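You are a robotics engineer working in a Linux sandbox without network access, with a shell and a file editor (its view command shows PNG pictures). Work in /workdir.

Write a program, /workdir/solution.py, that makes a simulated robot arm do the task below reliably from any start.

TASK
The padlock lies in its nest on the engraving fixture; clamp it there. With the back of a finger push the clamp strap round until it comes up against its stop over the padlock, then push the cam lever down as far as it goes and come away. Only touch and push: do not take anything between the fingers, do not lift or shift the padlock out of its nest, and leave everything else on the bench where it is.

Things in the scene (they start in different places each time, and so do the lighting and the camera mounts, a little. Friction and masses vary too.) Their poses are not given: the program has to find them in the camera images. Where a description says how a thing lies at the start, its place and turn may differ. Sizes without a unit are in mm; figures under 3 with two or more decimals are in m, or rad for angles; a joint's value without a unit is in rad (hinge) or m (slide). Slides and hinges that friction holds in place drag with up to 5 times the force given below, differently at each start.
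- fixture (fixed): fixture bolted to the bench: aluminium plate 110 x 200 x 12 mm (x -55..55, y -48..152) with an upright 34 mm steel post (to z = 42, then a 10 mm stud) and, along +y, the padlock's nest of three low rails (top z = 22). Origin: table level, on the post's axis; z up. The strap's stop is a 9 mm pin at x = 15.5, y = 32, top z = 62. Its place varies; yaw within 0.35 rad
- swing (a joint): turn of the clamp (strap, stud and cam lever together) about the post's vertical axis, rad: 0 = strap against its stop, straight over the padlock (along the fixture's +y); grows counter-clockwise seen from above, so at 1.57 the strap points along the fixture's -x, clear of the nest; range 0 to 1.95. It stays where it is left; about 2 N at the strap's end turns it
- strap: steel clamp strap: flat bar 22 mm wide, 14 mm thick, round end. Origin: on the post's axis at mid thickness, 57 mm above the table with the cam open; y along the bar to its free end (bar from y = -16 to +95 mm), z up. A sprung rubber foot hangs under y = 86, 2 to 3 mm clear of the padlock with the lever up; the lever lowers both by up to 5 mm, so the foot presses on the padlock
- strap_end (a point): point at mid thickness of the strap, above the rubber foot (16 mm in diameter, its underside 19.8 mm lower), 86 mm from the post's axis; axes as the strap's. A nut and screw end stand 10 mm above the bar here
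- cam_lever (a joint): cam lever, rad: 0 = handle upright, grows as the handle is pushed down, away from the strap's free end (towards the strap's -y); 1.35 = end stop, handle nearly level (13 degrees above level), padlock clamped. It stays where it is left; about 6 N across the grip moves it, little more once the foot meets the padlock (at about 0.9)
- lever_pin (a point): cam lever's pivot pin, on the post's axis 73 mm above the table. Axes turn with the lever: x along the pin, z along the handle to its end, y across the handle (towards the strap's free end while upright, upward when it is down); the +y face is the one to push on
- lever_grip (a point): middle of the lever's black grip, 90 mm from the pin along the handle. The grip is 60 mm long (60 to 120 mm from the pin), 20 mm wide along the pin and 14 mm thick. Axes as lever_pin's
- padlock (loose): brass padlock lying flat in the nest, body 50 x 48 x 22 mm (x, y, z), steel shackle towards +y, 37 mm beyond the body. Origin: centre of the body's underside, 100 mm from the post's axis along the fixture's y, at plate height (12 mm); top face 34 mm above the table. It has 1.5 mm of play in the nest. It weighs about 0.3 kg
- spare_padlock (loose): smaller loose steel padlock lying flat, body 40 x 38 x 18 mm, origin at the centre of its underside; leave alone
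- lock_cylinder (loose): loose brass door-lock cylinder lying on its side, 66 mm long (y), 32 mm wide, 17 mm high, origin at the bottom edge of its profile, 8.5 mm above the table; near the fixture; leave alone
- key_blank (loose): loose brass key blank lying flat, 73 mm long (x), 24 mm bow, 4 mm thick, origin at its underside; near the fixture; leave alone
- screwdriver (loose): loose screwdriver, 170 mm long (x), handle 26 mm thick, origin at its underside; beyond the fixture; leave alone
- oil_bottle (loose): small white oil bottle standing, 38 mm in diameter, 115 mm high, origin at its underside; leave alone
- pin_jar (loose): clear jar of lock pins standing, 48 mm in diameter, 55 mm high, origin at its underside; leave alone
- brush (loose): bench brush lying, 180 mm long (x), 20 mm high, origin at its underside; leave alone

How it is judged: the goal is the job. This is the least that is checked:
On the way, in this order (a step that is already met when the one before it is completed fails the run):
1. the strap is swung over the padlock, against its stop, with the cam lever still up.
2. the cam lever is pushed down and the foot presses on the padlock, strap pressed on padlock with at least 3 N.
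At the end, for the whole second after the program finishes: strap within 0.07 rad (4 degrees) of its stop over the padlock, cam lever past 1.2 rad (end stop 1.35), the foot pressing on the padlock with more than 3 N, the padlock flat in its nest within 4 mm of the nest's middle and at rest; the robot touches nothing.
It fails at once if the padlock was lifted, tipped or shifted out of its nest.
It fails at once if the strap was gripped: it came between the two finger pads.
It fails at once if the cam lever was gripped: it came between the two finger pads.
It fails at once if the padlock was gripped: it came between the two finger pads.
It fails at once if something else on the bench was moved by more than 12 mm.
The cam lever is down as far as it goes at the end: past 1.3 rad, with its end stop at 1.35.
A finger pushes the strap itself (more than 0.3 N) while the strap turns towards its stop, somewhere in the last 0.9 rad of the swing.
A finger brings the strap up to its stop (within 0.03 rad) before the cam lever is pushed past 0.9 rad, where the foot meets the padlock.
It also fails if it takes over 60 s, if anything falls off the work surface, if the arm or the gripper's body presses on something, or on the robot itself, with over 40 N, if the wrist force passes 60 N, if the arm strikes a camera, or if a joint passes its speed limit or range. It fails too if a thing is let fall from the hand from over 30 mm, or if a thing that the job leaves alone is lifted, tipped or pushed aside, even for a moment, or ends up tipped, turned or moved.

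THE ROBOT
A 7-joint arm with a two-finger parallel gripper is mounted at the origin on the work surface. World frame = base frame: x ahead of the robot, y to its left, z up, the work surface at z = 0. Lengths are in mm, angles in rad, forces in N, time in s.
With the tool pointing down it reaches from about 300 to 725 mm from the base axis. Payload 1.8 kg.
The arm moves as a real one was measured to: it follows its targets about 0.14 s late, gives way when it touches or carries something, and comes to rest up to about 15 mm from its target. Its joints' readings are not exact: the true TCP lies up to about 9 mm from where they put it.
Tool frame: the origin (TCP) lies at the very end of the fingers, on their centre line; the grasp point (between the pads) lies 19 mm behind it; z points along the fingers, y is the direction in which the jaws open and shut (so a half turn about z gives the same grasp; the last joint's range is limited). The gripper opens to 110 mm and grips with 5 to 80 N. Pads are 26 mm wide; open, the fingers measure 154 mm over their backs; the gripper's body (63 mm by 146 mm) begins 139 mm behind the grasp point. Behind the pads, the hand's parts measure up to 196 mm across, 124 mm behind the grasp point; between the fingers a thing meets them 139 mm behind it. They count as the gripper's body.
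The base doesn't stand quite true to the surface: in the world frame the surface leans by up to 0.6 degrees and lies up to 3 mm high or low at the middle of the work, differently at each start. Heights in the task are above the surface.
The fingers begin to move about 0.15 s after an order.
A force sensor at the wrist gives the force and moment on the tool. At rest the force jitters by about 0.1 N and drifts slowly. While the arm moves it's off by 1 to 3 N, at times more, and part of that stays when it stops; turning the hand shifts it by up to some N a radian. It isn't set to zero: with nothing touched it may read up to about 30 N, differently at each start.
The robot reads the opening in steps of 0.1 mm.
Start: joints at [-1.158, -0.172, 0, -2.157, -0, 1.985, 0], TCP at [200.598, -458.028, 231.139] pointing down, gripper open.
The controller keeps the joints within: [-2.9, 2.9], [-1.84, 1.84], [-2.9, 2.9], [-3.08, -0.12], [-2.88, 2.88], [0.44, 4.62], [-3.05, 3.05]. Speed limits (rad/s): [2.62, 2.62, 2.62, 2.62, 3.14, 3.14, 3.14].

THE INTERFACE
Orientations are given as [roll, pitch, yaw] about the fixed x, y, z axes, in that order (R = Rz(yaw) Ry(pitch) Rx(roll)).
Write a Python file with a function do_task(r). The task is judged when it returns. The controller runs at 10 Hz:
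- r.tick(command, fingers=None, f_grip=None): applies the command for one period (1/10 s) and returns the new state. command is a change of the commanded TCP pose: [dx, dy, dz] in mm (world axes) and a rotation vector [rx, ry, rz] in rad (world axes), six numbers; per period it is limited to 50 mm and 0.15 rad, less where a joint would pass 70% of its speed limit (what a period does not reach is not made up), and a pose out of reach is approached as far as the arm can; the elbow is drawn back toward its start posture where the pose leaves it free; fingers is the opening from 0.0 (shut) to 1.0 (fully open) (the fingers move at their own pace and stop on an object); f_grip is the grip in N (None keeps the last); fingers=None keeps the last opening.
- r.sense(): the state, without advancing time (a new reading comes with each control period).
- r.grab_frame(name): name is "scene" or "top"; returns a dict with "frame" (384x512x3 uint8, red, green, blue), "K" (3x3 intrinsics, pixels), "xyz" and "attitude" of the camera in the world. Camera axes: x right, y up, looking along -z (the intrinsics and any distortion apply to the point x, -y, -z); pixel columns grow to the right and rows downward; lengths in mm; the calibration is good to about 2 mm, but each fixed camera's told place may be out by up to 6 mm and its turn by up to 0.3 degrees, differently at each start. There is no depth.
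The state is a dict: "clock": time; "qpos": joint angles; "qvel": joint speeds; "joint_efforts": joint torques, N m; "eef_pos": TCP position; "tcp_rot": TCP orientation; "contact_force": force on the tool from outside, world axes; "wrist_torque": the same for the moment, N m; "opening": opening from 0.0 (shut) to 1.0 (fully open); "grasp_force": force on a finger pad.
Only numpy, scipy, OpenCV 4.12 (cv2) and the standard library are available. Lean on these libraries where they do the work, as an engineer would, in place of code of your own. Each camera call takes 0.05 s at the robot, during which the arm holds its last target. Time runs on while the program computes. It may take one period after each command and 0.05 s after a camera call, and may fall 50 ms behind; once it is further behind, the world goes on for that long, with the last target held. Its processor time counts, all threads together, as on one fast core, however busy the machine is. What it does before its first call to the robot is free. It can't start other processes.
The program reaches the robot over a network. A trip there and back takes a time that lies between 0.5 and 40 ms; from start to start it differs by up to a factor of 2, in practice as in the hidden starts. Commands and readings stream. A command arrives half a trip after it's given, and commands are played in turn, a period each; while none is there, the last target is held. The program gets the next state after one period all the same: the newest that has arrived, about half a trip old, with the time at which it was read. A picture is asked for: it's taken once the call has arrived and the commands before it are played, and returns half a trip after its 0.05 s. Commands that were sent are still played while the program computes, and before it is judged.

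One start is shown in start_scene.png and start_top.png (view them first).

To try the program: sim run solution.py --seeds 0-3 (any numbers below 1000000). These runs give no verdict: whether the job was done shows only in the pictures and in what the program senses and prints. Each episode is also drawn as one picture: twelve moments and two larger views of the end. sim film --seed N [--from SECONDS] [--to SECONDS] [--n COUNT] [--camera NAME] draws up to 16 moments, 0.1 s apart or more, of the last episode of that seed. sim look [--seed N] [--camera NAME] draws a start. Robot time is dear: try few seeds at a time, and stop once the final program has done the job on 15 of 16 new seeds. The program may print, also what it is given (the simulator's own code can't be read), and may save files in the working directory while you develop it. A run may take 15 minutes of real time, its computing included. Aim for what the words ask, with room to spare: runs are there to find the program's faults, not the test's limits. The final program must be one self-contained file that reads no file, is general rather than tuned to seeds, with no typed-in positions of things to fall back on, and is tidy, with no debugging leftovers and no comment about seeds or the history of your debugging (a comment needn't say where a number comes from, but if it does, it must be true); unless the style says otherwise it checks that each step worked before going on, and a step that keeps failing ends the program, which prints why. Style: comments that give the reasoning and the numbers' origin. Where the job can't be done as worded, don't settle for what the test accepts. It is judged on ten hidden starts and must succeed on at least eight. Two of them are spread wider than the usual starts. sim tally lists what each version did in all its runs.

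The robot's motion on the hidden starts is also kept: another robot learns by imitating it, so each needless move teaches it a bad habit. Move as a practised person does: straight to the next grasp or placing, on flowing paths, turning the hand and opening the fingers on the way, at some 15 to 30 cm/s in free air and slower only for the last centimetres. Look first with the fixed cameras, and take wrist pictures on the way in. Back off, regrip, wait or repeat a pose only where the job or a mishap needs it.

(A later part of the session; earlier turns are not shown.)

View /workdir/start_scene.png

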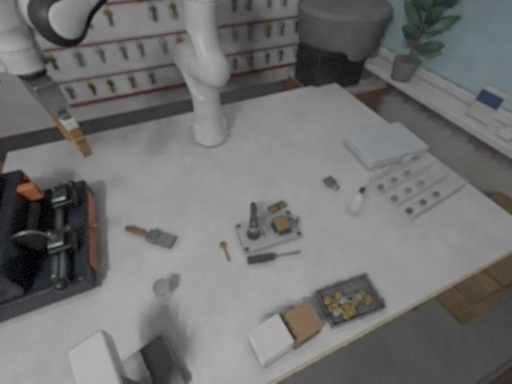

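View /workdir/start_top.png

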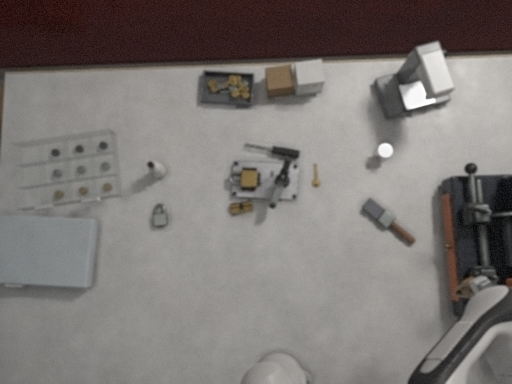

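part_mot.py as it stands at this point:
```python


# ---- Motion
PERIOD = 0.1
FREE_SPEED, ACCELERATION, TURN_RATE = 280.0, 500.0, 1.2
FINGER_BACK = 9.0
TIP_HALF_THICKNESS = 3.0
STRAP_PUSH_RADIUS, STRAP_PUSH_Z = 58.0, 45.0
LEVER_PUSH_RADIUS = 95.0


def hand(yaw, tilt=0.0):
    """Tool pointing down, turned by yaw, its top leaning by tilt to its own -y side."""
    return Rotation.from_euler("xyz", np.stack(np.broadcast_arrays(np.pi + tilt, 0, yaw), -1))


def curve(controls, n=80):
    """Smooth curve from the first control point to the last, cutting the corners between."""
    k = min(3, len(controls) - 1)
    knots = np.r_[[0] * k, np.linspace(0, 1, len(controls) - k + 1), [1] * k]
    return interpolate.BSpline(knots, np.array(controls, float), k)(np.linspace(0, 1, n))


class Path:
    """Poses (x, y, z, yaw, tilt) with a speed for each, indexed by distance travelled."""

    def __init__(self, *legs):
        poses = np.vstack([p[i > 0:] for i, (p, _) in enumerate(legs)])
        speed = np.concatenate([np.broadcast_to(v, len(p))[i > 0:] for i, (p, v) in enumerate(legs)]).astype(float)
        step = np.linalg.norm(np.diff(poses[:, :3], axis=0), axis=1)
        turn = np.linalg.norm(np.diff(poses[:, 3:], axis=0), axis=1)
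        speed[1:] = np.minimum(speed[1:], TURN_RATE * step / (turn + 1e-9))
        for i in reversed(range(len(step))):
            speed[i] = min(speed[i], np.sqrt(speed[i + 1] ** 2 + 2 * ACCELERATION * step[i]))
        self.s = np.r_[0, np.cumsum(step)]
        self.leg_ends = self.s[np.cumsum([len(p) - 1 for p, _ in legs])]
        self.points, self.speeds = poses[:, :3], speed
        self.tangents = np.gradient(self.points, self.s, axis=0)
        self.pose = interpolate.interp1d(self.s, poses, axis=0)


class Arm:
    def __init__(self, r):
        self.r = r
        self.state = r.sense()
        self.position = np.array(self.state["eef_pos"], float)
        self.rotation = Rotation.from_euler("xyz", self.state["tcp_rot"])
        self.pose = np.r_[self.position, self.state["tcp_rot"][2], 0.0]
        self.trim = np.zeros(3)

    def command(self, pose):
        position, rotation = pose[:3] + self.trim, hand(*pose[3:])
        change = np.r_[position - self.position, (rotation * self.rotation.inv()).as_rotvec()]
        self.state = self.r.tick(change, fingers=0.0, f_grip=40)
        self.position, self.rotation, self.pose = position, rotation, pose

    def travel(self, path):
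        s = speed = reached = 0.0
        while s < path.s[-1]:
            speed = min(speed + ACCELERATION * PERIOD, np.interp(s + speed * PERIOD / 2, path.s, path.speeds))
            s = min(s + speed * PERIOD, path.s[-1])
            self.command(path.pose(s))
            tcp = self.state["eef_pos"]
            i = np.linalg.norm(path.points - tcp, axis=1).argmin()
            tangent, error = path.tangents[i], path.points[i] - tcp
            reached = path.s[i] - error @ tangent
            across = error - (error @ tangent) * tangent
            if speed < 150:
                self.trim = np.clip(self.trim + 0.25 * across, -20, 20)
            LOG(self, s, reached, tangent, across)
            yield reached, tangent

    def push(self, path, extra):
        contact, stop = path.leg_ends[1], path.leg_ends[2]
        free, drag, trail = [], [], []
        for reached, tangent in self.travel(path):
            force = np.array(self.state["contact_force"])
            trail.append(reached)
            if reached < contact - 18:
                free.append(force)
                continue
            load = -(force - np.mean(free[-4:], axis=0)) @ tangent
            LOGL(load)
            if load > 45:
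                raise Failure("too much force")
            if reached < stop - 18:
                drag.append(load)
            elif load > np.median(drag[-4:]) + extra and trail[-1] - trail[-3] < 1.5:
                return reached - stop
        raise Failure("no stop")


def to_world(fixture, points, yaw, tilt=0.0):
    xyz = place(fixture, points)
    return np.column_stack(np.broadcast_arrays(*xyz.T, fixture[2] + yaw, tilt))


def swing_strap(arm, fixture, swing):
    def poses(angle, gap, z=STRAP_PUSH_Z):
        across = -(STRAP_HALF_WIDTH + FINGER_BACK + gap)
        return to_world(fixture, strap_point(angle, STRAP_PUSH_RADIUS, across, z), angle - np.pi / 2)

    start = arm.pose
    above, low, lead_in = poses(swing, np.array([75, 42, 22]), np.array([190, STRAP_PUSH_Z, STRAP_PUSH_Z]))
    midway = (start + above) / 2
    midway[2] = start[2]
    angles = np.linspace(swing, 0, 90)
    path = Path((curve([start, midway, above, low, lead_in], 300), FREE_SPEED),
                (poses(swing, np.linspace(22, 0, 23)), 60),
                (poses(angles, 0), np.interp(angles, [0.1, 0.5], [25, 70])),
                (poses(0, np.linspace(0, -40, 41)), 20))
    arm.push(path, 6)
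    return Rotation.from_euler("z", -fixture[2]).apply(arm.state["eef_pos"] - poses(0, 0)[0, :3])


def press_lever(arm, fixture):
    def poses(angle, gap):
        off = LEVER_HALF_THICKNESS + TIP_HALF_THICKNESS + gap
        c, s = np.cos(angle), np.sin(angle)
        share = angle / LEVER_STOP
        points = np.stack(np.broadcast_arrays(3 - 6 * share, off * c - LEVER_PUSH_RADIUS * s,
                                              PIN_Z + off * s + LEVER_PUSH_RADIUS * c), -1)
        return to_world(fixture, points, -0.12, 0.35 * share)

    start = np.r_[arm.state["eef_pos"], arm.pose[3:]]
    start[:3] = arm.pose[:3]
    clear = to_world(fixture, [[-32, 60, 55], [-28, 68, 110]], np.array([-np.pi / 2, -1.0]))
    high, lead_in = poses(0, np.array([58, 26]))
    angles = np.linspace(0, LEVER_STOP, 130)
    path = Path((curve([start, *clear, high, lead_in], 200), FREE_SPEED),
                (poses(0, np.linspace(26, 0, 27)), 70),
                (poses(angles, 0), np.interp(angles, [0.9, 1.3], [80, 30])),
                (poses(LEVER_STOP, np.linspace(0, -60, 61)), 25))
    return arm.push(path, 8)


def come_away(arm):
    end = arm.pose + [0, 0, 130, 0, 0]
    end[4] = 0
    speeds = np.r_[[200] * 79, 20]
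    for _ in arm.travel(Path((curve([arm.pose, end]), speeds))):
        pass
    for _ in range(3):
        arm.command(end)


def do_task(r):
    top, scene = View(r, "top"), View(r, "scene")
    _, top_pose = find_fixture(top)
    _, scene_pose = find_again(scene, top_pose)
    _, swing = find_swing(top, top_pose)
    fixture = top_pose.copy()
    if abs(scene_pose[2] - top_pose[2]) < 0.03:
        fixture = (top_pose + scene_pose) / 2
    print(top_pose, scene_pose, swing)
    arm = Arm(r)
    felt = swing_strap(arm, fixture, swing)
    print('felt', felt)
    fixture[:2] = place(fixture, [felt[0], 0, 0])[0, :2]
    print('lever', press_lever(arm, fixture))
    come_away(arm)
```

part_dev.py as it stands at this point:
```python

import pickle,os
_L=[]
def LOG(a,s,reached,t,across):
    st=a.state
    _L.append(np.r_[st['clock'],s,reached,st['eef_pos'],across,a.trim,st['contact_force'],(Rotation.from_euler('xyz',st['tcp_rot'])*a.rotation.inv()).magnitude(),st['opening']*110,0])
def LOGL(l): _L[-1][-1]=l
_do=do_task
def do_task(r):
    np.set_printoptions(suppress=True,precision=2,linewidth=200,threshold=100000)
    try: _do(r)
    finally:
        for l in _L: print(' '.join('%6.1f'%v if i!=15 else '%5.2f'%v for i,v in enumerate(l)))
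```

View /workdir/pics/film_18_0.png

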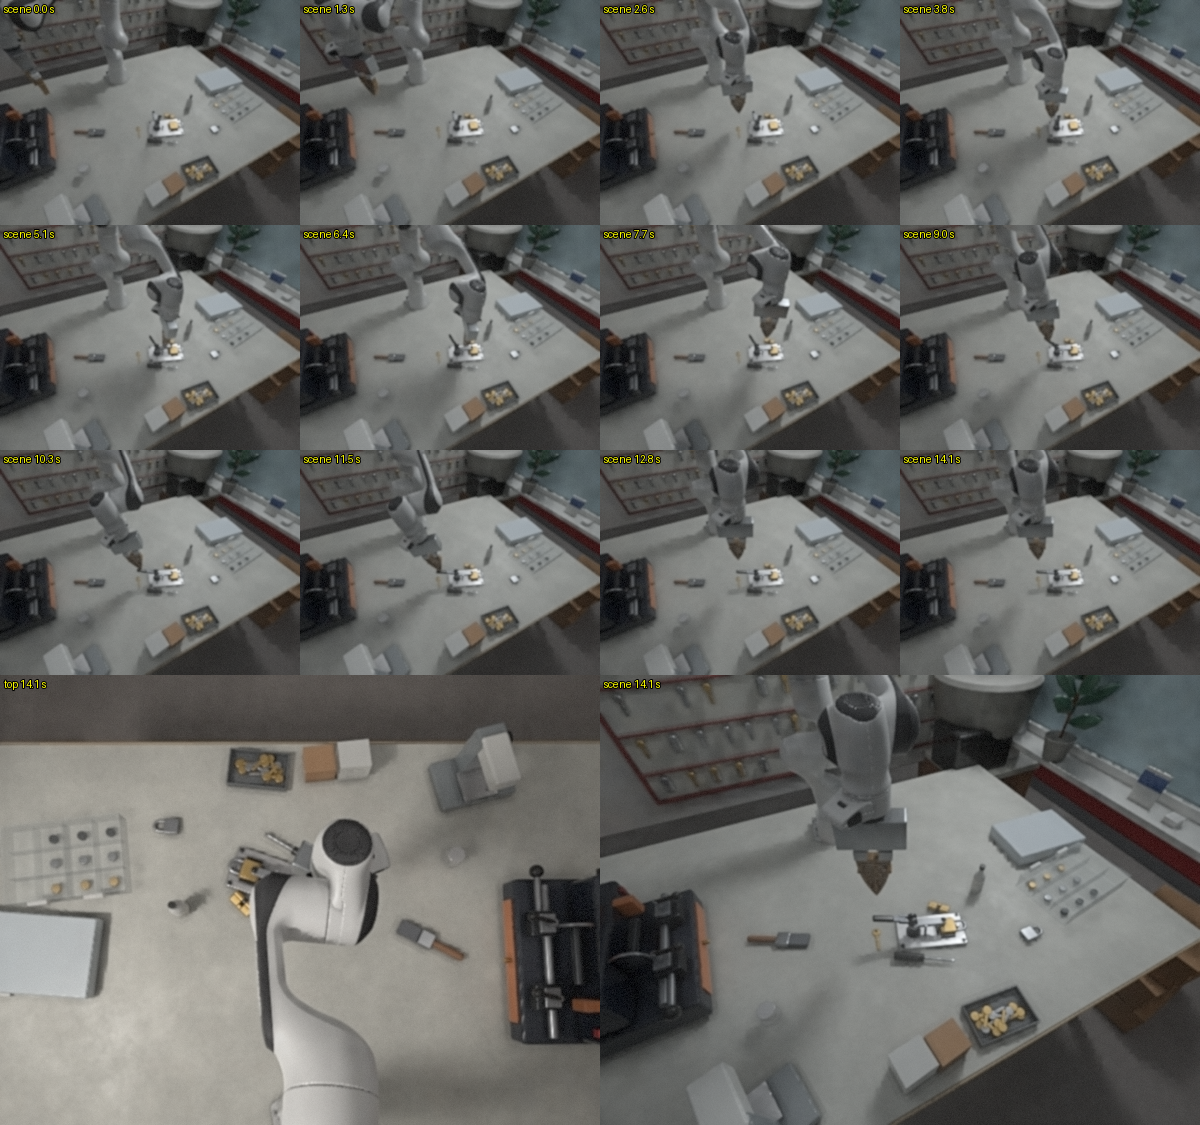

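```bash
cd /workdir; python3 - <<'E'
s=open('part_mot.py').read()
a=s.index('class Arm:');b=s.index('def to_world')
s=s[:a]+'''class Arm:
    def __init__(self, r):
        self.r = r
        self.state = r.sense()
        self.position = np.array(self.state["eef_pos"], float)
        self.rotation = Rotation.from_euler("xyz", self.state["tcp_rot"])
        self.angles = np.array([self.state["tcp_rot"][2], 0.0])

    @property
    def pose(self):
        return np.r_[self.state["eef_pos"], self.angles]

    def command(self, position, angles):
        step = position - self.position
        step *= min(1.0, MAX_STEP / (np.linalg.norm(step) + 1e-9))
        rotation = hand(*angles)
        turn = (rotation * self.rotation.inv()).as_rotvec()
        self.state = self.r.tick(np.r_[step, turn], fingers=0.0, f_grip=40)
        self.position, self.rotation, self.angles = self.position + step, rotation, angles

    def travel(self, path):
        s = aim = speed = reached = 0.0
        trim, across, tangent = np.zeros(3), np.zeros(3), path.tangents[0]
        while s < path.s[-1] + MAX_LEAD:
            speed = min(speed + ACCELERATION * PERIOD, np.interp(aim + speed * PERIOD / 2, path.s, path.speeds))
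            s += speed * PERIOD
            aim = min(s, path.s[-1])
            if reached > path.leg_ends[0]:
                aim = min(aim, reached + speed * LAG + 3)
            pose = path.pose(aim)
            self.command(pose[:3] + (s - aim) * tangent + trim + 0.6 * across, pose[3:])
            tcp = self.state["eef_pos"]
            i = np.linalg.norm(path.points - tcp, axis=1).argmin()
            tangent, error = path.tangents[i], path.points[i] - tcp
            reached = path.s[i] - error @ tangent
            across = error - (error @ tangent) * tangent
            if speed < 120:
                trim = np.clip(trim + 0.15 * across, -20, 20)
            self.trim = trim
            LOG(self, s, reached, tangent, across)
            yield reached, tangent

    def push(self, path, extra):
        stop = path.leg_ends[2]
        free, drag, trail = [], [], []
        for reached, tangent in self.travel(path):
            force = np.array(self.state["contact_force"])
            trail.append(reached)
            if reached < path.leg_ends[0] or not free:
                free.append(force)
                continue
            load = -(force - np.mean(free[-5:], axis=0)) @ tangent
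            LOGL(load)
            if load > 48:
                raise Failure("too much force")
            if reached < stop - 18:
                drag.append(load)
            elif load > np.median(drag[-4:]) + extra and trail[-1] - trail[-4] < 1.5:
                return reached - stop
            if reached > stop + 22:
                break
        raise Failure("no stop")

    def ease_off(self, back):
        goal = self.state["eef_pos"] + back
        while np.linalg.norm(goal - self.position) > 0.1:
            self.command(goal, self.angles)
        return np.r_[goal, self.angles]

    def glide(self, controls):
        path = Path((curve(controls), np.r_[[FREE_SPEED] * 79, 20]))
        s = speed = 0.0
        while s < path.s[-1]:
            speed = min(speed + ACCELERATION * PERIOD, np.interp(s + speed * PERIOD / 2, path.s, path.speeds))
            s = min(s + speed * PERIOD, path.s[-1])
            pose = path.pose(s)
            self.command(pose[:3], pose[3:])


'''+s[b:]
s=s.replace('FINGER_BACK = 9.0','FINGER_BACK = 5.0\nLAG, MAX_STEP, MAX_LEAD = 0.25, 35.0, 120.0')
s=s.replace('angle - np.pi / 2)','angle - np.pi / 2, 0.22)')
s=s.replace('''np.interp(angles, [0.1, 0.5], [25, 70])),
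                (poses(0, np.linspace(0, -40, 41)), 20))''','''np.interp(angles, [0.1, 0.4], [35, 70])),
                (poses(0, np.linspace(0, -30, 31)), 35))''')
s=s.replace('''np.interp(angles, [0.9, 1.3], [80, 30])),
                (poses(LEVER_STOP, np.linspace(0, -60, 61)), 25))''','''np.interp(angles, [1.0, 1.3], [80, 40])),
                (poses(LEVER_STOP, np.linspace(0, -30, 31)), 40))''')
s=s.replace('''    start = np.r_[arm.state["eef_pos"], arm.pose[3:]]
    start[:3] = arm.pose[:3]
    clear = to_world(fixture, [[-32, 60, 55], [-28, 68, 110]], np.array([-np.pi / 2, -1.0]))''','''    start = arm.ease_off(Rotation.from_euler("z", fixture[2]).apply([-6, 0, 0]))
    clear = to_world(fixture, [[-30, 60, 65], [-24, 68, 120]], np.array([-1.45, -0.9]), np.array([0.2, 0.1]))''')
s=s.replace('0.35 * share','0.3 * share')
a=s.index('def come_away');b=s.index('def do_task')
s=s[:a]+'''def come_away(arm):
    start = arm.ease_off(np.zeros(3))
    end = start + [0, 0, 100, 0, 0]
    arm.glide([start, end])
    for _ in range(2):
        arm.command(end[:3], end[3:])


'''+s[b:]
s=s.replace("    print('felt', felt)\n","    print('felt', felt); SNAP(r,'mid')\n").replace("    come_away(arm)\n","    come_away(arm); SNAP(r,'end'); AFTER(r,arm,top_pose,scene_pose,fixture)\n")
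open('part_mot.py','w').write(s)
E
cat > part_dev.py <<'E'

import pickle,os
_L=[];_D={}
def LOG(a,s,reached,t,across):
    st=a.state
    _L.append(np.r_[st['clock'],s,reached,st['eef_pos'],across,a.trim,st['contact_force'],(Rotation.from_euler('xyz',st['tcp_rot'])*a.rotation.inv()).magnitude(),st['opening']*110,0])
def LOGL(l): _L[-1][-1]=l
def SNAP(r,n): _D[n]=[r.grab_frame('scene') for _ in range(2)]
def AFTER(r,arm,tp,sp,fx):
    _D.update(tp=tp,sp=sp,fx=fx)
    arm.glide([arm.pose,np.r_[330,-300,260,arm.angles]])
    arm.command(arm.position,arm.angles)
    _D['top']=[r.grab_frame('top') for _ in range(4)]
_do=do_task
def do_task(r):
    np.set_printoptions(suppress=True,precision=2,linewidth=200,threshold=100000)
    try: _do(r)
    finally:
        _D['L']=np.array(_L); pickle.dump(_D,open('last.pkl','wb'))
E
cat > go.sh <<'E'
mkdir -p runs
for s in "$@"; do sim run dev.py --seeds $s | grep -v '^1 run'; mv last.pkl runs/r$s.pkl; done
E
cat > show.py <<'E'
import pickle,sys,numpy as np
from scipy.spatial.transform import Rotation as R
D=pickle.load(open(f'runs/r{sys.argv[1]}.pkl','rb'));L=D['L'].copy();fx=D['fx'];Q=R.from_euler('z',fx[2]).as_matrix()
L[:,3:5]-=fx[:2];L[:,12:15]-=L[15:25,12:15].mean(0)
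for k in(3,6,9,12):L[:,k:k+3]=L[:,k:k+3]@Q
print('     t      s  reach      x      y      z     ex     ey     ez     tx     ty     tz     Fx     Fy     Fz   rot   open   load')
for l in L[int(sys.argv[2]) if len(sys.argv)>2 else 20:]: print(' '.join('%6.1f'%v if i!=15 else '%5.2f'%v for i,v in enumerate(l)))
E
cat part_vis.py part_mot.py part_dev.py > dev.py; bash go.sh 1 2 3
```

```text
seed 1: ran (16.3 s)
  peaks (forces smoothed over 0.04 s; joint_speed as a share of its limit): {'wrist_N': 19.14, 'joint_speed': 0.58}
  printed:
    [650.34  90.16   0.31] [659.2   78.66   0.3 ] 1.3500000000000008
    felt [ 5.79  7.02 -0.25]
    lever 2.4248222822610614
seed 1 drawn, picture: /workdir/pics/film_19_1.png
seed 2: ran (14.6 s)
  peaks (forces smoothed over 0.04 s; joint_speed as a share of its limit): {'wrist_N': 20.01, 'joint_speed': 0.63}
  printed:
    [524.62 -32.24  -0.29] [520.29 -28.93  -0.29] 1.520000000000001
    felt [1.01 4.31 0.21]
    lever 3.358535222285866
seed 2 drawn, picture: /workdir/pics/film_20_2.png
seed 3: ran (14.58 s)
  peaks (forces smoothed over 0.04 s; joint_speed as a share of its limit): {'wrist_N': 16.67, 'joint_speed': 0.57}
  printed:
    [529.67  10.05   0.06] [531.61  10.86   0.06] 1.1800000000000006
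    felt [ 1.94  4.06 -0.54]
    lever 2.723662626119335
seed 3 drawn, picture: /workdir/pics/film_21_3.png
```

```bash
cd /workdir; python3 show.py 1; python3 show.py 2
```

View /workdir/pics/film_19_1.png

```text
     t      s  reach      x      y      z     ex     ey     ez     tx     ty     tz     Fx     Fy     Fz   rot   open   load
   2.4  523.0  472.2 -201.5 -137.7  189.5    2.7   -3.5    1.4   -0.0    0.1    0.0   -0.3   -0.3    0.3  0.10    0.5    0.0
   2.5  551.0  501.0 -179.1 -122.6  180.0    3.2   -3.9    1.4   -0.0    0.1    0.0   -0.2   -0.6   -0.6  0.10    0.5    0.0
   2.6  579.0  530.2 -157.5 -107.3  168.3    3.8   -4.6    1.2   -0.0    0.1    0.0    0.4    0.9   -2.1  0.09    0.5    0.0
   2.7  607.0  559.5 -137.1  -92.2  154.2    4.1   -5.2    0.3   -0.0    0.1    0.0    0.6   -0.2    2.0  0.08    0.5    0.0
   2.8  635.0  588.1 -119.0  -78.8  137.0    4.0   -5.1   -0.1   -0.0    0.1    0.0   -1.1   -0.4    2.3  0.07    0.5    0.0
   2.9  660.4  616.5 -103.8  -67.0  116.5    3.9   -4.1    0.1   -0.0    0.1    0.0    1.5   -0.1   -1.5  0.06    0.5    0.0
   3.0  680.5  644.7  -91.8  -55.6   94.1    4.1   -3.4    0.1   -0.0    0.1    0.0   -1.8   -0.5   -1.0  0.04    0.5    0.0
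   3.1  695.7  670.9  -83.4  -44.3   72.6    4.1   -3.3   -0.4   -0.0    0.1    0.0   -0.6   -1.2   -2.8  0.03    0.5    0.0
   3.2  705.8  692.5  -78.0  -34.1   55.2    4.0   -2.8   -1.0    0.6   -0.4   -0.1    0.8   -1.1   -2.0  0.02    0.5    0.0
   3.3  711.8  706.8  -75.0  -25.9   43.7    3.9   -0.5    1.5    1.1   -0.4    0.1    0.7    0.2   -2.9  0.02    0.5    0.0
   3.4  717.8  712.7  -73.2  -20.0   39.0    3.3   -0.7    6.0    1.6   -0.6    1.0   -1.2    0.0   -2.3  0.02    0.5   -0.2
   3.5  723.8  717.8  -71.1  -15.2   39.2    2.3   -0.5    5.8    2.0   -0.6    1.9   -0.8   -0.5   -0.7  0.02    0.5    0.1
   3.6  729.8  723.0  -67.3  -10.8   41.0   -0.3    0.1    4.0    1.9   -0.6    2.5   -0.7   -0.6   -1.5  0.02    0.5    0.2
   3.7  736.8  728.1  -64.1   -6.2   42.3   -2.4    0.5    2.7    1.6   -0.5    2.9   -0.9   -0.3   -2.0  0.10    0.5    0.0
   3.8  743.8  729.8  -62.5   -4.9   42.4   -3.6    0.8    2.6    1.0   -0.4    3.3   -2.4   -4.4   -0.1  0.17    0.5    4.3
   3.9  750.8  729.6  -61.5   -5.3   41.8   -4.7    1.0    3.2    0.3   -0.3    3.7   -4.3   -6.0    0.6  0.18    0.5    6.3
   4.0  757.8  729.2  -62.4   -5.5   41.8   -3.8    0.9    3.2   -0.2   -0.1    4.2   -4.3   -8.3   -0.7  0.09    0.5    8.5
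   4.1  764.8  730.3  -62.7   -3.8   43.0   -3.2    0.3    2.0   -0.7   -0.1    4.5   -1.3   -8.9   -2.7  0.05    0.5    8.4
   4.2  771.8  734.5  -62.1    0.6   42.8   -3.8    0.0    2.2   -1.3   -0.1    4.9   -1.5   -9.5   -1.3  0.05    0.5    8.9
   4.3  778.8  740.8  -61.0    6.4   42.6   -4.6    0.5    2.4   -2.0    0.0    5.2   -2.1  -10.6   -1.0  0.09    0.5   10.3
   4.4  785.8  747.1  -59.7   12.0   42.7   -4.8    1.1    2.3   -2.7    0.2    5.6   -1.4  -10.7    0.5  0.14    0.5   10.3
   4.5  792.8  753.7  -58.1   17.9   42.7   -4.6    1.6    2.3   -3.4    0.4    5.9   -3.3  -10.2   -0.6  0.17    0.5   10.2
   4.6  799.8  762.0  -55.6   25.1   42.9   -4.0    2.0    2.1   -4.0    0.7    6.2   -3.1  -10.9    0.1  0.18    0.5   10.7
   4.7  806.8  771.1  -52.3   33.0   43.2   -2.6    1.8    1.8   -4.4    1.0    6.5   -3.9  -11.4   -0.9  0.20    0.5   11.2
   4.8  813.8  779.2  -48.4   39.9   43.3   -1.3    1.2    1.7   -4.6    1.2    6.7   -5.8  -10.5   -0.0  0.23    0.5   11.3
   4.9  819.5  786.5  -44.0   45.8   43.5   -0.3    0.4    1.5   -4.6    1.2    7.0   -5.6   -7.6   -0.1  0.17    0.5    8.9
   5.0  824.3  792.6  -40.9   52.1   43.9    1.5   -2.2    1.1   -4.4    0.9    7.1   -8.1   -7.8   -0.3  0.16    0.5   10.9
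   5.1  828.2  796.6  -38.5   56.1   44.4    2.4   -4.2    0.6   -4.0    0.3    7.2   -7.6   -5.8   -0.4  0.13    0.5    9.4
   5.2  831.7  798.4  -37.2   57.8   44.9    2.7   -4.9    0.1   -3.6   -0.5    7.3   -7.8   -5.8   -1.6  0.11    0.5    9.5
   5.3  835.2  800.1  -35.8   59.1   44.6    2.7   -5.5    0.4   -3.2   -1.3    7.3   -8.3   -3.0   -2.1  0.09    0.5    8.6
   5.4  838.7  803.2  -32.9   60.8   44.7    2.6   -5.9    0.3   -2.8   -2.2    7.4   -9.0   -3.8   -0.7  0.07    0.5    9.6
   5.5  842.2  806.4  -29.6   62.4   44.6    2.3   -6.2    0.4   -2.5   -3.1    7.4   -8.9   -2.4   -0.6  0.06    0.5    9.1
   5.6  845.7  809.8  -26.1   63.6   44.7    2.1   -6.3    0.3   -2.2   -4.0    7.5   -8.3   -1.4   -0.1  0.05    0.5    8.2
   5.7  849.2  812.0  -22.9   64.4   44.6    0.9   -6.4    0.4   -2.0   -5.0    7.5   -9.6    0.7   -0.0  0.05    0.5    9.3
   5.8  852.7  814.1  -19.9   64.9   44.7    0.0   -6.9    0.3   -2.0   -6.0    7.6  -10.4    2.7    0.2  0.05    0.5   10.5
   5.9  856.2  816.5  -17.4   64.9   44.7    0.0   -6.9    0.3   -2.0   -7.1    7.6  -11.0    3.5    0.9  0.06    0.5   11.2
   6.0  859.7  817.7  -16.3   65.0   44.5   -0.0   -7.0    0.5   -2.0   -8.1    7.7  -13.9    4.2    2.5  0.06    0.5   14.1
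   6.1  863.2  817.7  -16.3   64.9   44.8   -0.0   -6.9    0.2   -2.0   -9.2    7.7  -14.4    4.1    2.4  0.07    0.5   14.5
   6.2  866.7  817.8  -16.1   65.0   44.8   -0.0   -7.0    0.2   -2.0  -10.2    7.7  -15.4    4.7    2.9  0.08    0.5   15.5
   6.3  870.2  818.0  -16.0   65.0   44.7   -0.0   -7.0    0.3   -2.0  -11.3    7.8  -17.2    5.4    4.0  0.08    0.5   17.3
   6.7    5.0   -3.9  -19.2   64.1   41.3   -1.4    1.8   -0.1   -0.2    0.3   -0.0   -4.7   -1.1    1.5  0.05    0.5    0.0
   6.8   15.0   -4.2  -20.4   63.6   40.4   -0.1    2.3    0.5   -0.2    0.6    0.1   -1.8   -0.9   -2.4  0.08    0.5    0.0
   6.9   29.0   -1.5  -21.7   64.3   43.0    0.2    1.0    0.3   -0.2    0.6    0.1   -0.7   -1.5   -2.6  0.15    0.5    0.0
   7.0   40.9    6.7  -24.7   64.9   51.0    0.6   -1.1   -0.0   -0.1    0.4    0.1   -1.5   -0.5   -2.6  0.18    0.5    0.0
   7.1   52.0   20.4  -27.1   64.0   64.4    0.8   -1.3    0.0   -0.0    0.2    0.1   -1.2   -0.1   -1.7  0.19    0.5    0.0
   7.2   62.5   35.8  -27.1   61.7   79.9    0.7    1.2   -0.1    0.1    0.4    0.0   -1.3    0.1   -1.7  0.19    0.5    0.0
   7.3   72.6   50.2  -25.5   60.8   94.4    0.7    3.1   -0.4    0.2    0.9   -0.0   -0.7   -3.5   -1.8  0.20    0.5    0.0
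   7.4   82.2   63.4  -24.3   63.3  107.6    2.3    1.7   -0.7    0.5    1.2   -0.1   -1.5   -2.4   -1.3  0.20    0.5    0.0
   7.5   91.4   75.5  -23.1   68.5  119.8    4.5   -2.4   -1.3    1.2    0.8   -0.3   -0.5   -1.8    0.3  0.20    0.5    0.0
   7.6  100.5   86.0  -20.8   72.2  130.2    5.6   -5.6   -1.9    2.0   -0.1   -0.6   -1.5   -0.3   -1.4  0.20    0.5    0.0
   7.7  109.5   94.8  -16.9   72.6  138.8    4.9   -5.9   -2.2    2.8   -0.9   -0.9   -1.3   -1.4   -0.6  0.20    0.5    0.0
   7.8  118.9  102.9  -11.7   69.7  145.8    2.9   -3.7   -1.8    3.2   -1.5   -1.2   -1.9   -0.8    0.8  0.20    0.5    0.0
   7.9  130.5  111.1   -6.4   64.6  151.8    0.9   -0.3   -0.5    3.3   -1.5   -1.3   -0.1    0.6   -1.6  0.19    0.5    0.0
   8.0  143.7  120.8   -1.6   57.9  157.2   -0.1    2.2    1.9    3.3   -1.5   -1.3   -0.4    1.2    0.7  0.14    0.5    0.0
   8.1  150.7  132.3    2.1   49.9  161.8   -0.5    1.4    3.7    3.3   -1.3   -0.7   -0.0    0.5   -0.8  0.07    0.5    0.0
   8.2  157.7  141.5    3.9   42.2  164.7   -1.1    0.3    3.0    3.1   -1.3   -0.3    0.2    1.0   -1.5  0.04    0.5    0.0
   8.3  164.7  149.3    4.1   34.6  166.3   -1.1    0.0    1.7    2.9   -1.3   -0.0   -0.8    0.8   -0.0  0.02    0.5    0.3
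   8.4  171.7  157.3    3.7   26.6  166.9   -0.7    0.0    1.1    2.8   -1.3    0.1   -0.2   -0.3   -0.4  0.02    0.5   -0.8
   8.5  178.7  165.2    3.2   18.7  166.9   -0.2   -0.0    1.1    2.8   -1.3    0.3    0.4    0.3   -1.7  0.02    0.5   -0.2
   8.6  186.7  173.6    2.5   10.2  166.5    0.5    0.1    1.5    2.9   -1.3    0.5   -0.3    1.2   -1.6  0.03    0.5    0.8
   8.7  194.7  182.7    1.8    1.2  166.3    0.8   -0.0    2.2    3.0   -1.3    0.9   -0.4    0.3   -1.9  0.04    0.5   -0.1
   8.8  202.7  187.0    1.7   -2.9  166.1    0.7   -0.1    2.4    3.1   -1.3    1.2    0.5    3.2   -1.3  0.04    0.5    2.8
   8.9  210.7  191.4    1.7   -7.2  165.8    0.5   -0.2    2.4    3.2   -1.3    1.6   -0.6    3.1   -1.7  0.03    0.5    2.5
   9.0  218.7  197.9    1.7  -13.6  165.1    0.2   -0.4    2.4    3.2   -1.4    1.9   -0.1    3.3   -1.2  0.03    0.5    2.7
   9.1  226.7  206.1    1.5  -21.4  164.0    0.0   -0.5    2.0    3.2   -1.5    2.2   -0.2    3.4   -1.4  0.03    0.5    2.6
   9.2  234.7  214.0    1.3  -29.0  162.3   -0.1   -0.5    1.5    3.2   -1.5    2.5    0.7    3.3    0.1  0.03    0.5    2.9
   9.3  242.7  221.6    1.1  -36.0  159.7   -0.3   -0.6    1.5    3.1   -1.6    2.7    1.2    4.3   -0.5  0.03    0.5    3.6
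   9.4  250.7  229.4    1.1  -42.8  156.2   -0.7   -0.9    1.7    3.0   -1.7    2.9    0.1    3.7   -1.0  0.03    0.5    2.7
   9.5  258.7  237.2    1.1  -49.4  152.1   -1.1   -1.2    2.0    2.9   -1.9    3.2    0.7    4.3   -0.6  0.03    0.5    3.2
   9.6  266.7  244.6    1.1  -55.2  147.9   -1.4   -1.4    2.0    2.7   -2.1    3.5    0.9    4.4    1.2  0.03    0.5    4.3
   9.7  274.7  251.9    1.0  -60.7  143.5   -1.6   -1.6    1.9    2.4   -2.4    3.8    2.1    3.9    1.3  0.03    0.5    3.8
   9.8  282.4  259.7    0.8  -66.4  138.4   -1.8   -1.6    1.7    2.1   -2.6    4.1    1.1    3.0    2.5  0.03    0.5    3.9
   9.9  289.3  267.8    0.3  -72.2  133.0   -1.7   -1.2    1.1    1.9   -2.8    4.2    1.2    2.9    1.8  0.03    0.5    3.4
  10.0  295.4  275.8   -0.6  -77.9  127.4   -1.2   -0.4    0.4    1.7   -2.8    4.3    1.1    3.3    1.2  0.03    0.5    3.1
  10.1  300.6  283.0   -1.4  -82.4  121.8   -0.7    0.3   -0.1    1.6   -2.8    4.3    2.0    2.5    1.9  0.03    0.5    3.2
  10.2  305.1  289.2   -1.9  -85.7  116.5   -0.5    0.5   -0.3    1.5   -2.7    4.2    1.5    3.0    3.0  0.03    0.5    4.4
  10.3  309.1  294.4   -2.0  -87.8  111.7   -0.6    0.4   -0.1    1.5   -2.7    4.2    2.3    0.9    2.6  0.03    0.5    3.1
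  10.4  313.1  298.9   -2.0  -89.4  107.5   -0.9    0.3   -0.1    1.3   -2.6    4.2    1.5    1.6    2.4  0.02    0.5    3.2
  10.5  317.1  302.9   -2.3  -90.6  103.7   -0.7    0.1   -0.0    1.2   -2.6    4.2    2.3    0.9    2.9  0.02    0.5    3.4
  10.6  321.1  304.0   -1.4  -91.0  102.6   -1.6    0.2   -0.1    1.0   -2.6    4.2    0.4    2.1    6.3  0.02    0.5    7.0
  10.7  325.1  304.1   -1.4  -90.9  102.5   -1.6    0.2   -0.0    0.7   -2.5    4.2   -0.1    1.6    7.4  0.01    0.5    7.9
  10.8  329.1  304.5   -1.5  -91.0  102.2   -1.5    0.2   -0.0    0.5   -2.5    4.2    0.0    2.1    8.7  0.01    0.5    9.3
  10.9  333.1  305.0   -1.7  -91.1  101.7   -1.3    0.2   -0.0    0.3   -2.5    4.2    0.4    2.1   10.0  0.01    0.5   10.6
  11.0  337.1  305.4   -1.6  -91.3  101.3   -1.4    0.2   -0.1    0.1   -2.5    4.2    0.2    1.8   11.8  0.01    0.5   12.3
     t      s  reach      x      y      z     ex     ey     ez     tx     ty     tz     Fx     Fy     Fz   rot   open   load
   2.4  517.0  473.8  -66.9  -82.3  107.2    0.3    1.1    0.8   -0.1    0.0    0.0   -0.1    0.9    0.2  0.04    0.5    0.0
   2.5  534.4  499.9  -65.0  -68.7   85.1    1.0    1.2    0.8   -0.1    0.0    0.0   -0.4   -0.8   -0.7  0.03    0.5    0.0
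   2.6  546.7  521.8  -64.2  -57.5   66.3    1.7    1.0    0.7   -0.1    0.0    0.0    0.3   -0.1    0.5  0.02    0.5    0.0
   2.7  554.0  538.2  -63.7  -48.3   52.5    2.1    1.0    0.9    0.3    0.2    0.2   -0.7    0.2   -1.7  0.01    0.5    0.0
   2.8  560.0  548.3  -63.8  -41.1   44.4    2.6    1.1    2.1    0.7    0.3    0.5    0.1    1.1   -1.9  0.02    0.5    0.0
   2.9  566.0  553.5  -64.0  -35.2   41.7    3.1    0.0    3.3    1.1    0.3    1.0   -0.3   -0.1   -0.8  0.02    0.5    0.0
   3.0  572.0  559.0  -63.7  -29.4   42.1    3.1   -0.2    2.9    1.6    0.3    1.4   -0.0   -0.7    0.3  0.02    0.5    0.7
   3.1  578.0  565.1  -62.8  -23.4   43.2    2.5   -0.1    1.8    2.0    0.3    1.7   -0.2   -0.8    0.6  0.04    0.5    0.9
   3.2  585.0  571.4  -60.8  -17.2   44.3    0.8   -0.0    0.7    2.1    0.3    1.8    0.4   -0.9    0.6  0.15    0.5    0.9
   3.3  592.0  576.1  -57.9  -12.5   44.3   -1.8   -0.2    0.7    1.8    0.3    1.9   -2.8   -6.5    2.3  0.18    0.5    6.3
   3.4  599.0  577.6  -56.6  -10.4   42.1   -3.5   -0.7    2.9    1.3    0.2    2.3   -2.7   -7.3    5.0  0.16    0.5    6.8
   3.5  606.0  581.9  -56.8   -6.4   40.9   -4.0   -0.5    4.1    0.7    0.1    3.0   -2.4   -6.6    3.9  0.11    0.5    6.3
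   3.6  613.0  588.0  -57.0   -0.7   41.6   -4.2   -0.1    3.4    0.1    0.1    3.5    0.2   -6.0    0.3  0.12    0.5    6.1
   3.7  620.0  594.5  -56.8    5.3   42.0   -4.1    0.4    3.0   -0.6    0.1    3.9   -0.6   -8.1   -0.2  0.15    0.5    8.1
   3.8  627.0  602.1  -55.9   12.3   42.0   -3.9    0.9    3.0   -1.1    0.3    4.4   -1.6   -7.4    0.9  0.16    0.5    7.6
   3.9  634.0  609.5  -54.3   19.1   42.1   -3.3    1.2    2.9   -1.6    0.4    4.8   -1.6   -8.5    2.9  0.19    0.5    8.5
   4.0  641.0  616.1  -52.7   25.3   42.4   -2.4    1.1    2.6   -2.0    0.6    5.2   -1.6   -6.7    1.0  0.19    0.5    6.7
   4.1  648.0  622.3  -51.6   31.5   43.1   -0.5    0.3    1.9   -2.0    0.7    5.5   -1.0   -5.8   -1.6  0.19    0.5    5.4
   4.2  655.0  627.5  -50.6   37.2   44.2    1.5   -1.1    0.8   -1.8    0.5    5.6   -5.0   -5.0    1.4  0.18    0.5    6.9
   4.3  661.4  630.9  -49.6   41.0   45.2    2.6   -2.2   -0.2   -1.4    0.2    5.6   -2.0   -3.8    0.2  0.14    0.5    4.1
   4.4  667.1  633.9  -48.0   43.9   46.0    3.0   -2.8   -1.0   -1.0   -0.3    5.4   -5.2   -4.2   -1.1  0.09    0.5    6.5
   4.5  672.6  638.2  -44.8   47.1   46.0    2.8   -3.1   -1.0   -0.6   -0.7    5.3   -5.6   -3.0    0.3  0.08    0.5    6.1
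   4.6  677.6  644.0  -39.9   51.0   45.8    2.4   -3.2   -0.8   -0.2   -1.2    5.2   -5.1   -2.2    0.5  0.09    0.5    5.3
   4.7  682.0  650.6  -34.1   54.8   45.7    2.0   -3.2   -0.7    0.1   -1.7    5.1   -5.9   -1.7    2.4  0.11    0.5    5.8
   4.8  685.7  656.3  -28.7   57.7   45.6    1.7   -3.5   -0.6    0.3   -2.2    5.0   -6.0   -0.5    2.4  0.12    0.5    5.5
   4.9  689.2  661.1  -24.2   60.0   45.7    1.5   -3.8   -0.7    0.6   -2.8    4.9   -6.1    0.3    1.2  0.13    0.5    5.4
   5.0  692.7  665.3  -20.0   61.7   45.7    1.3   -4.2   -0.7    0.8   -3.4    4.7   -7.6    0.0    1.1  0.06    0.5    7.0
   5.1  696.2  667.8  -16.3   62.5   45.5   -0.0   -4.5   -0.5    0.8   -4.1    4.7  -11.8    2.5    4.5  0.04    0.5   11.6
   5.2  699.7  667.9  -16.2   62.4   45.2   -0.0   -4.4   -0.2    0.8   -4.8    4.6  -14.5    3.6    7.4  0.04    0.5   14.3
   5.3  703.2  667.8  -16.3   62.3   45.4   -0.0   -4.3   -0.4    0.8   -5.4    4.6  -14.4    5.3    6.0  0.04    0.5   14.2
   5.4  706.7  668.1  -16.0   62.3   45.2   -0.0   -4.3   -0.2    0.8   -6.0    4.6  -16.5    5.7    7.5  0.04    0.5   16.3
   5.8    5.0   -5.2  -20.2   63.7   40.5    0.1   -0.9   -0.1    0.0   -0.1   -0.0   -0.8   -0.2    0.1  0.03    0.5    0.0
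   5.9   15.0   -5.9  -21.1   64.1   39.4    1.2   -1.2    0.4    0.2   -0.3    0.0    0.2   -0.8   -0.3  0.08    0.5    0.0
   6.0   28.8   -2.7  -21.0   64.7   42.9    0.0   -2.1   -0.2    0.2   -0.3    0.0    0.1    0.4   -1.1  0.15    0.5    0.0
   6.1   40.6    6.0  -22.8   62.7   51.2   -1.1   -0.9   -0.4    0.0   -0.4   -0.0   -1.5   -1.5   -0.4  0.18    0.5    0.0
   6.2   51.7   19.2  -23.7   59.2   64.1   -2.6    2.4   -0.3   -0.4   -0.1   -0.1   -0.5   -0.9   -0.2  0.19    0.5    0.0
   6.3   62.2   34.2  -23.3   57.4   79.0   -3.2    5.1   -0.2   -0.8    0.7   -0.1    0.5   -1.2    0.2  0.20    0.5    0.0
   6.4   72.2   48.3  -22.6   58.2   92.9   -2.3    5.5   -0.1   -1.2    1.5   -0.1   -0.5   -0.8   -1.2  0.20    0.5    0.0
   6.5   81.8   60.3  -21.7   61.1  104.6   -0.9    3.7   -0.1   -1.3    2.1   -0.1    1.0    0.1    1.2  0.20    0.5    0.0
   6.6   91.1   71.3  -20.8   63.7  115.5    1.1    2.0   -0.5   -1.2    2.4   -0.2    0.7   -1.0   -0.5  0.20    0.5    0.0
   6.7  100.1   82.3  -19.5   65.0  126.7    3.2    1.4   -1.2   -0.7    2.6   -0.4    0.1    0.2   -1.4  0.20    0.5    0.0
   6.8  109.1   93.0  -17.2   65.5  137.3    4.7    1.2   -1.9    0.0    2.8   -0.7    1.0    1.2    0.3  0.20    0.5    0.0
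   6.9  118.5  102.7  -13.6   65.8  146.5    4.9    0.2   -2.2    0.8    2.8   -1.0    0.6   -0.3    2.2  0.20    0.5    0.0
   7.0  130.3  111.1   -8.9   64.9  153.8    3.7   -0.8   -2.0    1.3    2.7   -1.3    0.8   -0.7    0.6  0.20    0.5    0.0
   7.1  143.4  119.6   -3.5   60.4  159.4    1.6    0.0   -0.8    1.3    2.7   -1.3    0.5    0.9    0.8  0.14    0.5    0.0
   7.2  150.4  129.4    1.3   52.4  162.8   -0.2    0.9    1.7    1.3    2.8   -1.0    1.5    0.4    0.7  0.07    0.5    0.0
   7.3  157.4  139.1    3.6   43.7  163.8   -1.0    0.5    3.6    1.2    2.9   -0.5    0.5   -1.0    1.4  0.04    0.5    0.0
   7.4  164.4  146.6    4.4   36.7  163.4   -1.4    0.1    4.6    0.9    2.9    0.2   -0.3   -0.4    0.1  0.03    0.5    0.0
   7.5  171.4  152.3    4.9   31.0  163.1   -1.9   -0.0    4.9    0.7    2.9    0.9    0.5    0.1    0.4  0.02    0.5    0.3
   7.6  179.4  157.8    5.7   25.6  162.9   -2.7   -0.0    5.1    0.3    2.9    1.7    0.5    0.0    1.0  0.02    0.5    0.2
   7.7  187.4  164.3    6.9   19.1  163.2   -3.9    0.0    4.8   -0.3    2.9    2.4   -0.1    0.3   -0.2  0.02    0.5    0.4
   7.8  195.4  172.8    9.0   10.2  164.5   -6.0    0.3    3.4   -1.2    2.9    2.9   -0.5    0.7    0.3  0.02    0.5    0.8
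   7.9  203.4  183.7   10.2   -0.7  166.0   -7.7    0.4    2.5   -2.4    3.0    3.3    0.2   -1.2    0.8  0.04    0.5   -1.1
   8.0  211.4  194.0    8.3  -10.7  166.7   -6.3    0.1    1.3   -3.3    3.0    3.5   -0.7    0.6    1.0  0.05    0.5    0.7
   8.1  219.4  199.6    6.4  -16.3  166.7   -4.6    0.1    0.4   -4.0    3.0    3.5    1.3    3.4    2.3  0.05    0.5    3.7
   8.2  227.4  204.1    6.1  -20.7  166.0   -4.5    0.1    0.3   -4.7    3.1    3.6    2.7    3.2    1.6  0.03    0.5    3.5
   8.3  235.4  211.1    5.8  -27.4  163.9   -4.6    0.0    0.7   -5.4    3.1    3.7    1.2    3.4    1.1  0.03    0.5    3.6
   8.4  243.4  219.3    5.4  -34.9  160.9   -4.5   -0.1    0.9   -6.0    3.0    3.8    3.0    3.6    0.7  0.03    0.5    3.6
   8.5  251.4  227.1    4.9  -41.8  157.5   -4.4   -0.4    1.2   -6.7    3.0    4.0    3.5    2.4    1.3  0.03    0.5    2.7
   8.6  259.4  234.9    4.5  -48.5  153.7   -4.3   -0.5    1.3   -7.4    2.9    4.2    3.4    3.3    0.6  0.03    0.5    3.0
   8.7  267.4  242.4    3.9  -54.7  149.7   -4.1   -0.6    1.2   -8.0    2.8    4.4    3.3    3.2    1.9  0.03    0.5    3.5
   8.8  275.4  249.7    2.9  -60.5  145.6   -3.4   -0.5    0.9   -8.5    2.7    4.5    3.0    3.2    3.6  0.03    0.5    4.6
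   8.9  283.3  257.0    1.3  -66.2  141.2   -2.2   -0.3    0.4   -8.8    2.7    4.6    2.4    3.0    3.2  0.03    0.5    4.1
   9.0  290.3  264.0   -0.6  -71.5  136.7   -0.6    0.2   -0.2   -8.9    2.7    4.5    1.5    2.2    3.5  0.02    0.5    3.7
   9.1  296.6  270.4   -2.8  -76.2  132.3    1.3    0.8   -0.7   -8.7    2.9    4.4    2.1    1.5    3.1  0.02    0.5    3.0
   9.2  302.2  275.9   -4.4  -79.7  128.0    2.6    1.0   -0.9   -8.3    3.0    4.3    2.6    2.5    2.7  0.02    0.5    3.3
   9.3  307.3  281.1   -4.4  -82.4  123.5    2.4    0.9   -0.7   -8.0    3.1    4.2    2.3    1.4    4.0  0.02    0.5    3.7
   9.4  311.8  286.6   -4.1  -84.9  118.6    1.9    0.7   -0.5   -7.7    3.3    4.1    1.8    0.5    4.8  0.02    0.5    4.0
   9.5  315.8  292.1   -4.0  -87.3  113.5    1.5    0.6   -0.3   -7.5    3.3    4.1    1.8    0.1    4.0  0.02    0.5    3.2
   9.6  319.8  297.3   -4.0  -89.2  108.7    1.2    0.5   -0.2   -7.3    3.4    4.0    1.6   -0.6    4.0  0.02    0.5    3.0
   9.7  323.8  302.0   -3.9  -90.8  104.1    1.0    0.4   -0.1   -7.1    3.5    4.0    2.2   -0.3    4.1  0.01    0.5    3.2
   9.8  327.8  305.2   -3.3  -91.6  101.0    0.3    0.5   -0.1   -7.1    3.5    4.0   -0.2   -1.1   11.2  0.01    0.5   10.0
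   9.9  331.8  305.1   -3.0  -91.5  101.0   -0.0    0.4   -0.1   -7.1    3.6    4.0   -1.3   -0.8   10.8  0.01    0.5    9.7
  10.0  335.8  305.3   -2.9  -91.5  100.9   -0.1    0.4   -0.1   -7.1    3.7    4.0   -1.5   -1.0   12.6  0.01    0.5   11.5
  10.1  339.8  305.8   -2.9  -91.7  100.4   -0.1    0.5   -0.1   -7.1    3.7    4.0   -1.4   -1.3   14.4  0.02    0.5   13.1
```

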